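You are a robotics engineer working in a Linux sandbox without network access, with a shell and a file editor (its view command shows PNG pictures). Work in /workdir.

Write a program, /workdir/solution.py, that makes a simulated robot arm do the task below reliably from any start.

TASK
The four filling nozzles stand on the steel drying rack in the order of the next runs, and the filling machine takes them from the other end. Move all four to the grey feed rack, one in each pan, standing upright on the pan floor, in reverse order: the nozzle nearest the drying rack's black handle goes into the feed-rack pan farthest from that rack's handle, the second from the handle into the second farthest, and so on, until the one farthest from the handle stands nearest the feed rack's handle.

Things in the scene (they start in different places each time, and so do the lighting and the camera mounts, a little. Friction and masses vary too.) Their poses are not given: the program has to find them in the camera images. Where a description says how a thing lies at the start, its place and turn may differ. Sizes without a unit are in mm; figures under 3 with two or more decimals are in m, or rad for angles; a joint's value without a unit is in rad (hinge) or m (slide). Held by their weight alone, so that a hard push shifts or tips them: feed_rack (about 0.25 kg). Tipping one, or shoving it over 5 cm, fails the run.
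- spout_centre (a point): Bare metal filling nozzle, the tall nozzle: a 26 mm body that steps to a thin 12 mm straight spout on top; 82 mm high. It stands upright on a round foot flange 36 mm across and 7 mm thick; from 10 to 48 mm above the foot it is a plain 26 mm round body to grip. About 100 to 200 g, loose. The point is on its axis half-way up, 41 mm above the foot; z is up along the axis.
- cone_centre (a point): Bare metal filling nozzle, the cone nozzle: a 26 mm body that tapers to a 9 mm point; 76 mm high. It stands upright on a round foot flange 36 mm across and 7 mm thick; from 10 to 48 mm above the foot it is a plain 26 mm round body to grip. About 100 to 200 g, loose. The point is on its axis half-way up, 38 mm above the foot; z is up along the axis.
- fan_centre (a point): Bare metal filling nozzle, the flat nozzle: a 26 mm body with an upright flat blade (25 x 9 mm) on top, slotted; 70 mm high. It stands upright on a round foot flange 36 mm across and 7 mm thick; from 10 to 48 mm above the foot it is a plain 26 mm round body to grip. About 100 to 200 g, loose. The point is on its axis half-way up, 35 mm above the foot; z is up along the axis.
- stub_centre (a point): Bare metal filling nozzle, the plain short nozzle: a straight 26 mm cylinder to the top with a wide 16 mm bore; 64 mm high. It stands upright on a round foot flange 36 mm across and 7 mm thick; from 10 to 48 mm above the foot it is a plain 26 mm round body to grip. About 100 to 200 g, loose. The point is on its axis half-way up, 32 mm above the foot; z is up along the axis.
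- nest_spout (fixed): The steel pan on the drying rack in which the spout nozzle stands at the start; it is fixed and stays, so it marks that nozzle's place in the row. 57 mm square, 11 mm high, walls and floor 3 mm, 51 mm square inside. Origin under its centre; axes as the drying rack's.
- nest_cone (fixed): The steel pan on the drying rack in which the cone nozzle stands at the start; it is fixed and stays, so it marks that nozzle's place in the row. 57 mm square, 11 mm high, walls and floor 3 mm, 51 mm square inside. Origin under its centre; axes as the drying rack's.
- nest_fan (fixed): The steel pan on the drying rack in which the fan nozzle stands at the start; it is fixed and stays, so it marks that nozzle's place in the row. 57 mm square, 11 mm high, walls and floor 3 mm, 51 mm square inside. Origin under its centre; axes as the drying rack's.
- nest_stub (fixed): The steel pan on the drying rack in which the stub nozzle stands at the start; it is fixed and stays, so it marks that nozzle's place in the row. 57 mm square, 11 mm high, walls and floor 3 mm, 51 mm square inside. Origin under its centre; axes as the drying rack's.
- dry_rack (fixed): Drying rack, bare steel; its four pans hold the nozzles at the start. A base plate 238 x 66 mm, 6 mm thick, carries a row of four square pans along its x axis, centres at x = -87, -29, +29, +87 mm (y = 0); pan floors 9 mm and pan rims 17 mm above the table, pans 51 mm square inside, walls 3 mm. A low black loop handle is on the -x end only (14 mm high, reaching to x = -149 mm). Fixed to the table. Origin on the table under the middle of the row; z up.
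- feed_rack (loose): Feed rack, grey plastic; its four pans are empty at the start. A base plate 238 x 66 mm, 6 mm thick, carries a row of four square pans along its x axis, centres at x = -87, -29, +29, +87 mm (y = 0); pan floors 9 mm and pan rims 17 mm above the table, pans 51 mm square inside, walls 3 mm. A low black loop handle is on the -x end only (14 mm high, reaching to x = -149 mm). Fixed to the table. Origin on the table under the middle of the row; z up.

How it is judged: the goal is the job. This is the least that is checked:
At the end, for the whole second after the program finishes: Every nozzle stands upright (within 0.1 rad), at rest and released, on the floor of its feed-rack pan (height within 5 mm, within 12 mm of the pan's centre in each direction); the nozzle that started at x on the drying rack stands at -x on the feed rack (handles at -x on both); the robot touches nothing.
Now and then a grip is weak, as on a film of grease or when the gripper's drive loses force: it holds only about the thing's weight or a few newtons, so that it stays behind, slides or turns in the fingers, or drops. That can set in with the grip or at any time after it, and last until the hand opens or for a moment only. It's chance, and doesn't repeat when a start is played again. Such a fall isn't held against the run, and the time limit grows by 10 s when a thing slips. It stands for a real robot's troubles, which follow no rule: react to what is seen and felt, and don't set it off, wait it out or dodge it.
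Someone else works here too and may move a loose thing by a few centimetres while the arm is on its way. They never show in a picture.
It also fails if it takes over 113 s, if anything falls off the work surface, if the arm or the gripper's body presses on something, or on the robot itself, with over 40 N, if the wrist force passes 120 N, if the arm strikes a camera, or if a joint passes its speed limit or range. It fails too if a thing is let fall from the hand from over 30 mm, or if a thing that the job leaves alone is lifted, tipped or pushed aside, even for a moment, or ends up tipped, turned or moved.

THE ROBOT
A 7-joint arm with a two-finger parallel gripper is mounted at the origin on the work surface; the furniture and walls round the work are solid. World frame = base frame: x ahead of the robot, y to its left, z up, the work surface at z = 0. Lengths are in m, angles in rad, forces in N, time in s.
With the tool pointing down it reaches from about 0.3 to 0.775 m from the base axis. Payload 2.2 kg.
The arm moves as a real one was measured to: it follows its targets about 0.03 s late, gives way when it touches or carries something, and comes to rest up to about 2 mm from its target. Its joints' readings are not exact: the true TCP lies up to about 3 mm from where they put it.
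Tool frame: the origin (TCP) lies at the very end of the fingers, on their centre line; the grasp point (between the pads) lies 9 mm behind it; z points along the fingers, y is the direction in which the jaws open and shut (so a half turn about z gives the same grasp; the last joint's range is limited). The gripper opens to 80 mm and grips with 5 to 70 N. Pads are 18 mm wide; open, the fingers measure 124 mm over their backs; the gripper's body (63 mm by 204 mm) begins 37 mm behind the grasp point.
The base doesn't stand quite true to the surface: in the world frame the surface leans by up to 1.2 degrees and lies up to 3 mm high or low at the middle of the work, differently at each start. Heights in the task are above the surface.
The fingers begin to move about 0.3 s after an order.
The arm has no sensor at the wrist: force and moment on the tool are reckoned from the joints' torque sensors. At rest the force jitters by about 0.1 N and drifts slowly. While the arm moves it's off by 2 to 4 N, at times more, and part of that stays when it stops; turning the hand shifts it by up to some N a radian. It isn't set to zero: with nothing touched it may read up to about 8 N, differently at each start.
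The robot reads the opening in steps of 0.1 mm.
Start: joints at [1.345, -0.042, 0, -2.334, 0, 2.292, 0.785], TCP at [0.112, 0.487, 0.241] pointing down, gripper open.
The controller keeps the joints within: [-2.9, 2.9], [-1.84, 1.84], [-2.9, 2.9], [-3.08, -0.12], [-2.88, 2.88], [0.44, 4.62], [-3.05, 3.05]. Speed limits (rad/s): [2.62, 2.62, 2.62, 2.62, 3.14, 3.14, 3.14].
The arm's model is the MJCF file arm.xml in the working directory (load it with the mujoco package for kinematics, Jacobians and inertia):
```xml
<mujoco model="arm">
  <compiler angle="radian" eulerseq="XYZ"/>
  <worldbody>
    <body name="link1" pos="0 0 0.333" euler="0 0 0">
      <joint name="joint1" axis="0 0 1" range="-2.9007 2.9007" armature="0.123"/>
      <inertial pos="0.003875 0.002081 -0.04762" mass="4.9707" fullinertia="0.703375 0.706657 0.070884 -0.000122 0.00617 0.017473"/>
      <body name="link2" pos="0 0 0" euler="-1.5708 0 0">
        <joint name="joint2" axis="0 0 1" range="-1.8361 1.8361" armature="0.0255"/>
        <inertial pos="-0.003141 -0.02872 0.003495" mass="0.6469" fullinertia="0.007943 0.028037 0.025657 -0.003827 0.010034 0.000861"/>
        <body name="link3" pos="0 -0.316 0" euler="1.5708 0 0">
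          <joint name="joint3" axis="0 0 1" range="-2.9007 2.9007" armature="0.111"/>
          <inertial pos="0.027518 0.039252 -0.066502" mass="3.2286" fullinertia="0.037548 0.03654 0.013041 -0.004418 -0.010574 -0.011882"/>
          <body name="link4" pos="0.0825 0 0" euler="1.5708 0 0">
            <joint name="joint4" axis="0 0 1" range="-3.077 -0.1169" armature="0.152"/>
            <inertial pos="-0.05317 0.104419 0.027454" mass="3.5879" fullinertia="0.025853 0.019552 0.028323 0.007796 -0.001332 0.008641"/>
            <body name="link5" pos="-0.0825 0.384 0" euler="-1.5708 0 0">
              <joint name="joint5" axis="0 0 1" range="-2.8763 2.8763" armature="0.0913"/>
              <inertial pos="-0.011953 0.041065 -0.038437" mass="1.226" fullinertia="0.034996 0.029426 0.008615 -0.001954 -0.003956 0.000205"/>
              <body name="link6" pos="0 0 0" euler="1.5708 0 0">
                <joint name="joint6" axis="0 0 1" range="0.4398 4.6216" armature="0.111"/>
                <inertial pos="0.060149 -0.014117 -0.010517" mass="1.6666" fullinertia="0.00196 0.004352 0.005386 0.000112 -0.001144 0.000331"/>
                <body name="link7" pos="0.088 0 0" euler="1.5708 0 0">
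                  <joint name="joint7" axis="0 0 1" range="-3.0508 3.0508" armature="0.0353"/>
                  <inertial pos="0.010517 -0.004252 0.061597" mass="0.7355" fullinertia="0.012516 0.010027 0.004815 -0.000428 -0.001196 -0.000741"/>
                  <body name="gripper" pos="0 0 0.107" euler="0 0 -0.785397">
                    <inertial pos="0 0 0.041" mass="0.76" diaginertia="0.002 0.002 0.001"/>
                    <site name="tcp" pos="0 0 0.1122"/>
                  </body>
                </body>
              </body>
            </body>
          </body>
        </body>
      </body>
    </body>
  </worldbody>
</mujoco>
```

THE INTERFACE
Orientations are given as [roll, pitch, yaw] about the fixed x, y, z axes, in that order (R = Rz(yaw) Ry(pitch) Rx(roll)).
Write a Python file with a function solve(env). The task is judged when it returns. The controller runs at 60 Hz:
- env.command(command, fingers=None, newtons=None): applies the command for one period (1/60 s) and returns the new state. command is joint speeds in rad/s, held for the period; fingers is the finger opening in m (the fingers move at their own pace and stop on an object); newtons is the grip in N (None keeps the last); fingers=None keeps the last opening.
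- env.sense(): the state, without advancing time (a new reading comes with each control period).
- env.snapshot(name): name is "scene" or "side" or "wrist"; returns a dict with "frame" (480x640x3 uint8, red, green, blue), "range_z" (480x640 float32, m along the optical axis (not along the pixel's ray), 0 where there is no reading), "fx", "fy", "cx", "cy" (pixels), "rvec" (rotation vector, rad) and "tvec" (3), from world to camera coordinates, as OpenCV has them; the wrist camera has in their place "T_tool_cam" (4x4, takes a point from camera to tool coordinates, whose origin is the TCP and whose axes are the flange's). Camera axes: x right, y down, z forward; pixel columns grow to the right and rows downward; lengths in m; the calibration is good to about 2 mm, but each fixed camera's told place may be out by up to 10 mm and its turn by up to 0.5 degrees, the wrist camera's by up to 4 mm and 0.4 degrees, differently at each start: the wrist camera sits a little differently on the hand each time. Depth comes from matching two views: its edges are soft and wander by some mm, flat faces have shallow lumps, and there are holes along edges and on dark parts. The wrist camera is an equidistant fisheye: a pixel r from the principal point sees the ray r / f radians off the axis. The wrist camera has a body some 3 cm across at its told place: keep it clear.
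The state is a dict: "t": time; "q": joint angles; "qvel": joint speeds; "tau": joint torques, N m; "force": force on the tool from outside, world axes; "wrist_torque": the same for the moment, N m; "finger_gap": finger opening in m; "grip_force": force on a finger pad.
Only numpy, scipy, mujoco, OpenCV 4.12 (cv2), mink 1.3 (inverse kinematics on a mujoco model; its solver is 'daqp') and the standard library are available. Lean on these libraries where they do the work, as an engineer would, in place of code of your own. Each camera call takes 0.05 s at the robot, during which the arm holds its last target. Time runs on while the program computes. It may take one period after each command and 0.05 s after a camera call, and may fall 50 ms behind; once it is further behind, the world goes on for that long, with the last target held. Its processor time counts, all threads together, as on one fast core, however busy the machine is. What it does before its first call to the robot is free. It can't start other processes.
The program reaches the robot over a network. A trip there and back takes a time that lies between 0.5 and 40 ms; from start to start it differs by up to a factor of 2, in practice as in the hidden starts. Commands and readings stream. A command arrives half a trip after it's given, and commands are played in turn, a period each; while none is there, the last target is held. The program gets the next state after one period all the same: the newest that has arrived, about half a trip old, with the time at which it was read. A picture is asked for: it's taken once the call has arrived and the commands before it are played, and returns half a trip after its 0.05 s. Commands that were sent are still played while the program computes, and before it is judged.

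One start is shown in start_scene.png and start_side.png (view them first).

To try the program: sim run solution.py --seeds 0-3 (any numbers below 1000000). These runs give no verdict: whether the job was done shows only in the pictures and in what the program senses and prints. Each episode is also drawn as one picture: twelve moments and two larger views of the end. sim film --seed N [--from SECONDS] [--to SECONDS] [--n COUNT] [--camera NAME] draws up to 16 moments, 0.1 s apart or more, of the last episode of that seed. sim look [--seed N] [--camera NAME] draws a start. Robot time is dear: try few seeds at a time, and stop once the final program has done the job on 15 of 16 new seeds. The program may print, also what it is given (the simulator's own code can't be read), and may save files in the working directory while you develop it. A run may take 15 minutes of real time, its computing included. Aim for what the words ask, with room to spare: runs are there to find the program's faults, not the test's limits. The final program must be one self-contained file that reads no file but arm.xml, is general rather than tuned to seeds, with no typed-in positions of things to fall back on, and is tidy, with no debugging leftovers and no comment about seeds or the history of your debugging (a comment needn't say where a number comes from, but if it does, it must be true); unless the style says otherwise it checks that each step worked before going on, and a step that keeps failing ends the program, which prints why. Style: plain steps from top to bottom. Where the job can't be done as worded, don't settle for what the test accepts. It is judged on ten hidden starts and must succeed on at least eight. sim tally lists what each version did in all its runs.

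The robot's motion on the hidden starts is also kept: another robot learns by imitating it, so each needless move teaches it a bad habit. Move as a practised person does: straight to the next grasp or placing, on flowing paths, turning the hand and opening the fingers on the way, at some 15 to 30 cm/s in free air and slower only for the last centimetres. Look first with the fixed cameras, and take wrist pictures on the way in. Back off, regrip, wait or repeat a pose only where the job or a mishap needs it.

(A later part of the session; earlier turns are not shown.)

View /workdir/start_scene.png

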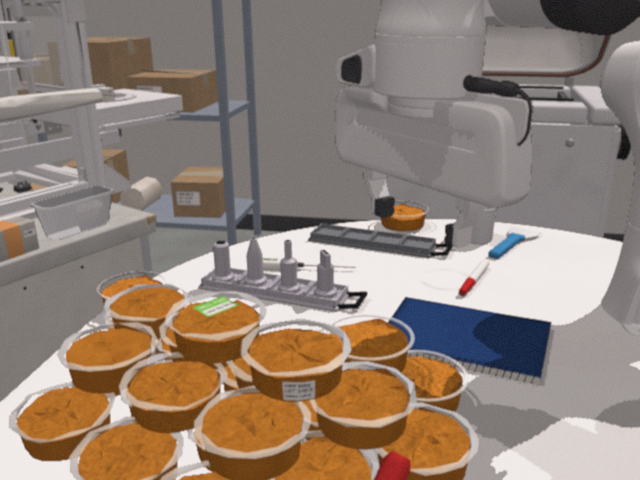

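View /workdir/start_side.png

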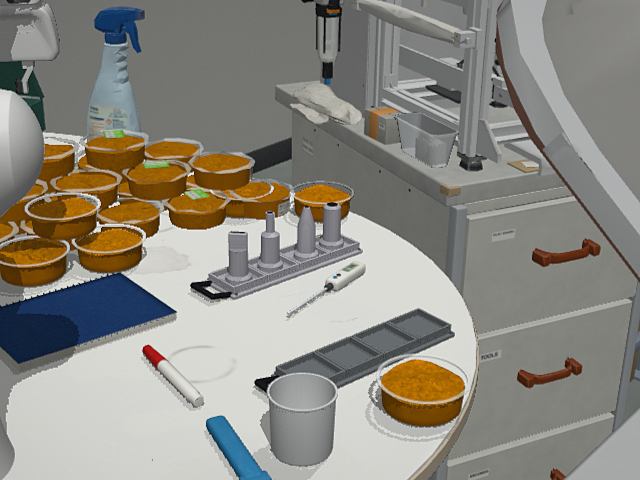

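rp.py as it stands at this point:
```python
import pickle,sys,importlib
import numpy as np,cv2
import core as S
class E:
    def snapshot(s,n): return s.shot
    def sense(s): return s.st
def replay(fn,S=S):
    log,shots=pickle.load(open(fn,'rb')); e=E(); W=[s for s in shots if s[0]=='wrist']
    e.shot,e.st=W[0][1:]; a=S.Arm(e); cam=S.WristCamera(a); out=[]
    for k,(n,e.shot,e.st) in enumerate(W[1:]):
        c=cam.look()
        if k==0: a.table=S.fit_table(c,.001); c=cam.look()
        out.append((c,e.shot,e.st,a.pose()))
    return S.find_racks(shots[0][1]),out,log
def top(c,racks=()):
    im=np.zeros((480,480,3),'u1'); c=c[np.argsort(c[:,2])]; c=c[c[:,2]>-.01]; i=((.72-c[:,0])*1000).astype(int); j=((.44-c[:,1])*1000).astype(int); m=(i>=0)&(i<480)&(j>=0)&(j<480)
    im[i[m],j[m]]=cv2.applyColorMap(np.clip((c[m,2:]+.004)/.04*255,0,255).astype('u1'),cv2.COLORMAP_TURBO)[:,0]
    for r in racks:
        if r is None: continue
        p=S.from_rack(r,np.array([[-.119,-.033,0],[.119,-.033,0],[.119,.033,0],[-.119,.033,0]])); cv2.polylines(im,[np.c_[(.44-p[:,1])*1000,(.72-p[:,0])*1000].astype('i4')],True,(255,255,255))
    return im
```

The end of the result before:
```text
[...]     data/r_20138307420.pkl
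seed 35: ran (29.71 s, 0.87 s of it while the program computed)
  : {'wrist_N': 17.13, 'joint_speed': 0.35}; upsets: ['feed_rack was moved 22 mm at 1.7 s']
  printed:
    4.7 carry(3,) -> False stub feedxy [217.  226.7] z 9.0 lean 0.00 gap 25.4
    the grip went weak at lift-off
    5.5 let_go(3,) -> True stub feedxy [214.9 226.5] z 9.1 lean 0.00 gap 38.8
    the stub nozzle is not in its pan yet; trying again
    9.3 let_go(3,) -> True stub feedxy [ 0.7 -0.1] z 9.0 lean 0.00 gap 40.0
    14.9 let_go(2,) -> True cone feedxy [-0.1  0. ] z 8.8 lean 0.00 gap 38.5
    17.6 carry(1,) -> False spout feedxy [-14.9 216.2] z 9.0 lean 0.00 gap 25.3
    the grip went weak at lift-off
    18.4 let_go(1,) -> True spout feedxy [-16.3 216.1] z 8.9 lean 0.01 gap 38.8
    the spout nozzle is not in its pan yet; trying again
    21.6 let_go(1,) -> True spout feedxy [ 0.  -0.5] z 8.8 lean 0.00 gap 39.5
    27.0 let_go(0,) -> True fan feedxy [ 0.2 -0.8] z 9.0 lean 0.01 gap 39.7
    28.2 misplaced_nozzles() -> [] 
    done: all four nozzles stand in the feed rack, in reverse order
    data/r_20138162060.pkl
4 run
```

View /workdir/pics/film_45_35.png

```bash
cd /workdir; ls -t pics | head -4; cat > plot.py <<'E'
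import sys; from rp import *
log,sh=pickle.load(open(sys.argv[1],'rb')); a=S.Arm(type('E',(),{'sense':lambda s:log[0][0]})()); P=[];T=[];G=[];F=[]
for st,c in log: a.state=st; P.append(a.pose()[:3,3]); T.append(st['t']); G.append(st['finger_gap']); F.append(st['force'][2])
P=np.array(P);T=np.array(T); V=np.linalg.norm(P[2:]-P[:-2],axis=1)/(T[2:]-T[:-2]+1e-9)
im=np.full((1100,1800,3),255,'u1'); k=1780/T[-1]
def pl(x,y,c): cv2.polylines(im,[np.c_[x,y].astype('i4')],False,c,1,cv2.LINE_AA)
pl(T[1:-1]*k,300-V*900,(0,0,200)); pl(T*k,560-P[:,2]*1000,(200,0,0)); pl(T*k,560-np.array(G)*1000,(0,150,0))
for t in range(int(T[-1])): cv2.line(im,(int(t*k),300),(int(t*k),310),0)
for s in sh: cv2.circle(im,(int(s[2]['t']*k),315),3,(0,0,0),-1)
pl(900-P[:,1]*1600,1600-P[:,0]*1600,(0,0,0)); pl(1700-P[:,1]*1600,1080-P[:,2]*1600,(0,0,0))
cv2.imwrite('a.png',im); d=np.diff(T); print([(round(t,1),round(x,2)) for t,x in zip(T.tolist(),d.tolist()) if x>.04], T[0])
E
python plot.py data/r_20126450845.pkl
```

View /workdir/a.png

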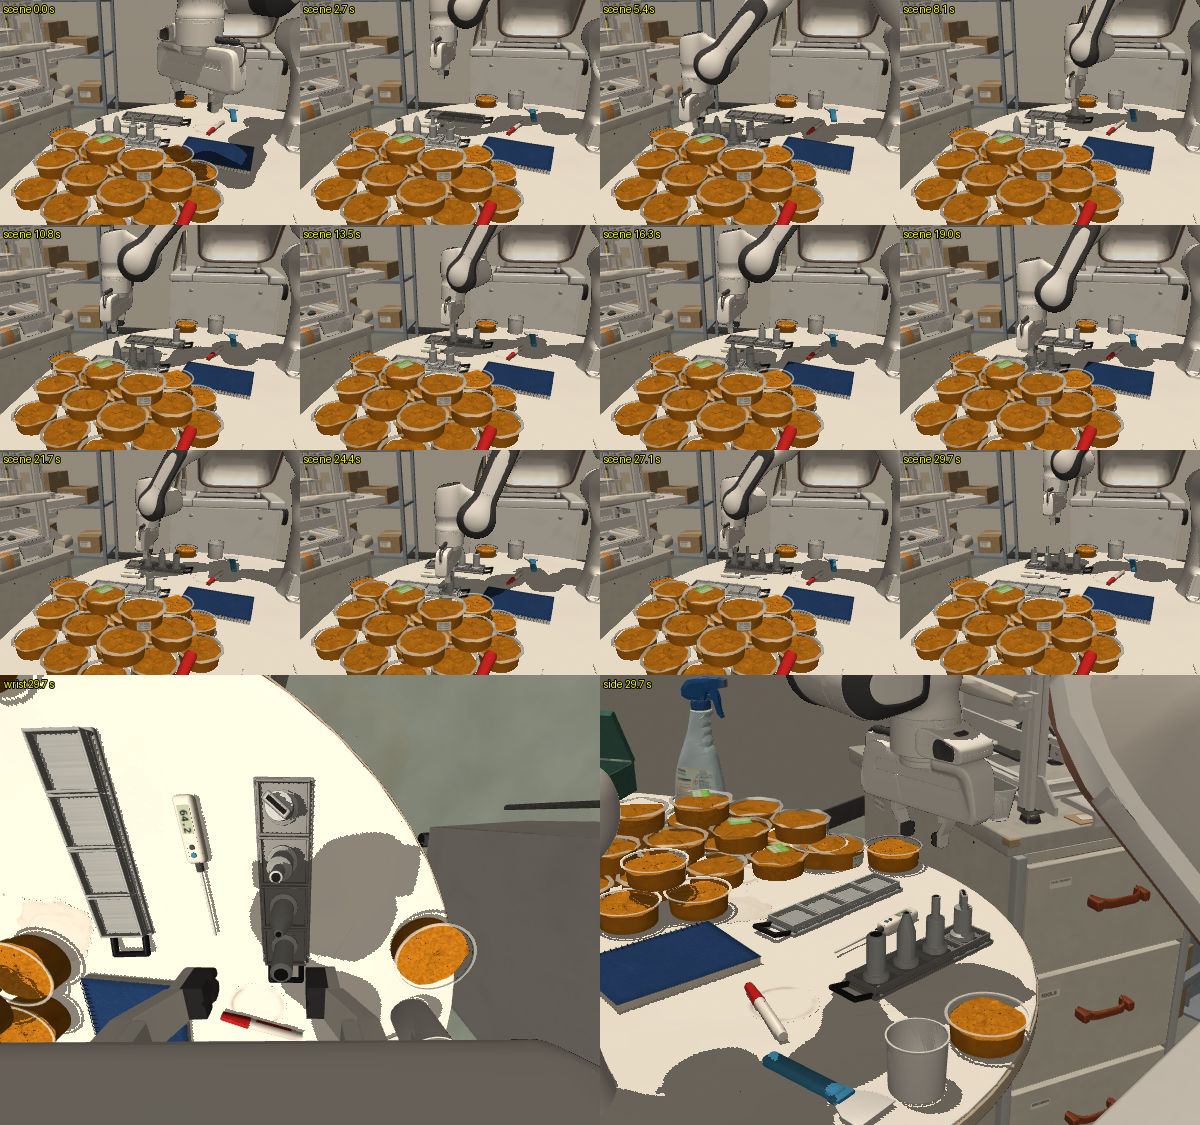

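```text
film_45_35.png
film_45_33.png
film_45_29.png
film_45_28.png
[(2.5, 0.08), (3.7, 0.09), (6.7, 0.13), (7.7, 0.09), (9.5, 0.08), (12.2, 0.24), (13.3, 0.15), (15.0, 0.09), (17.6, 0.14), (18.6, 0.09), (20.3, 0.08), (23.1, 0.09), (24.0, 0.08)] 0.45
```

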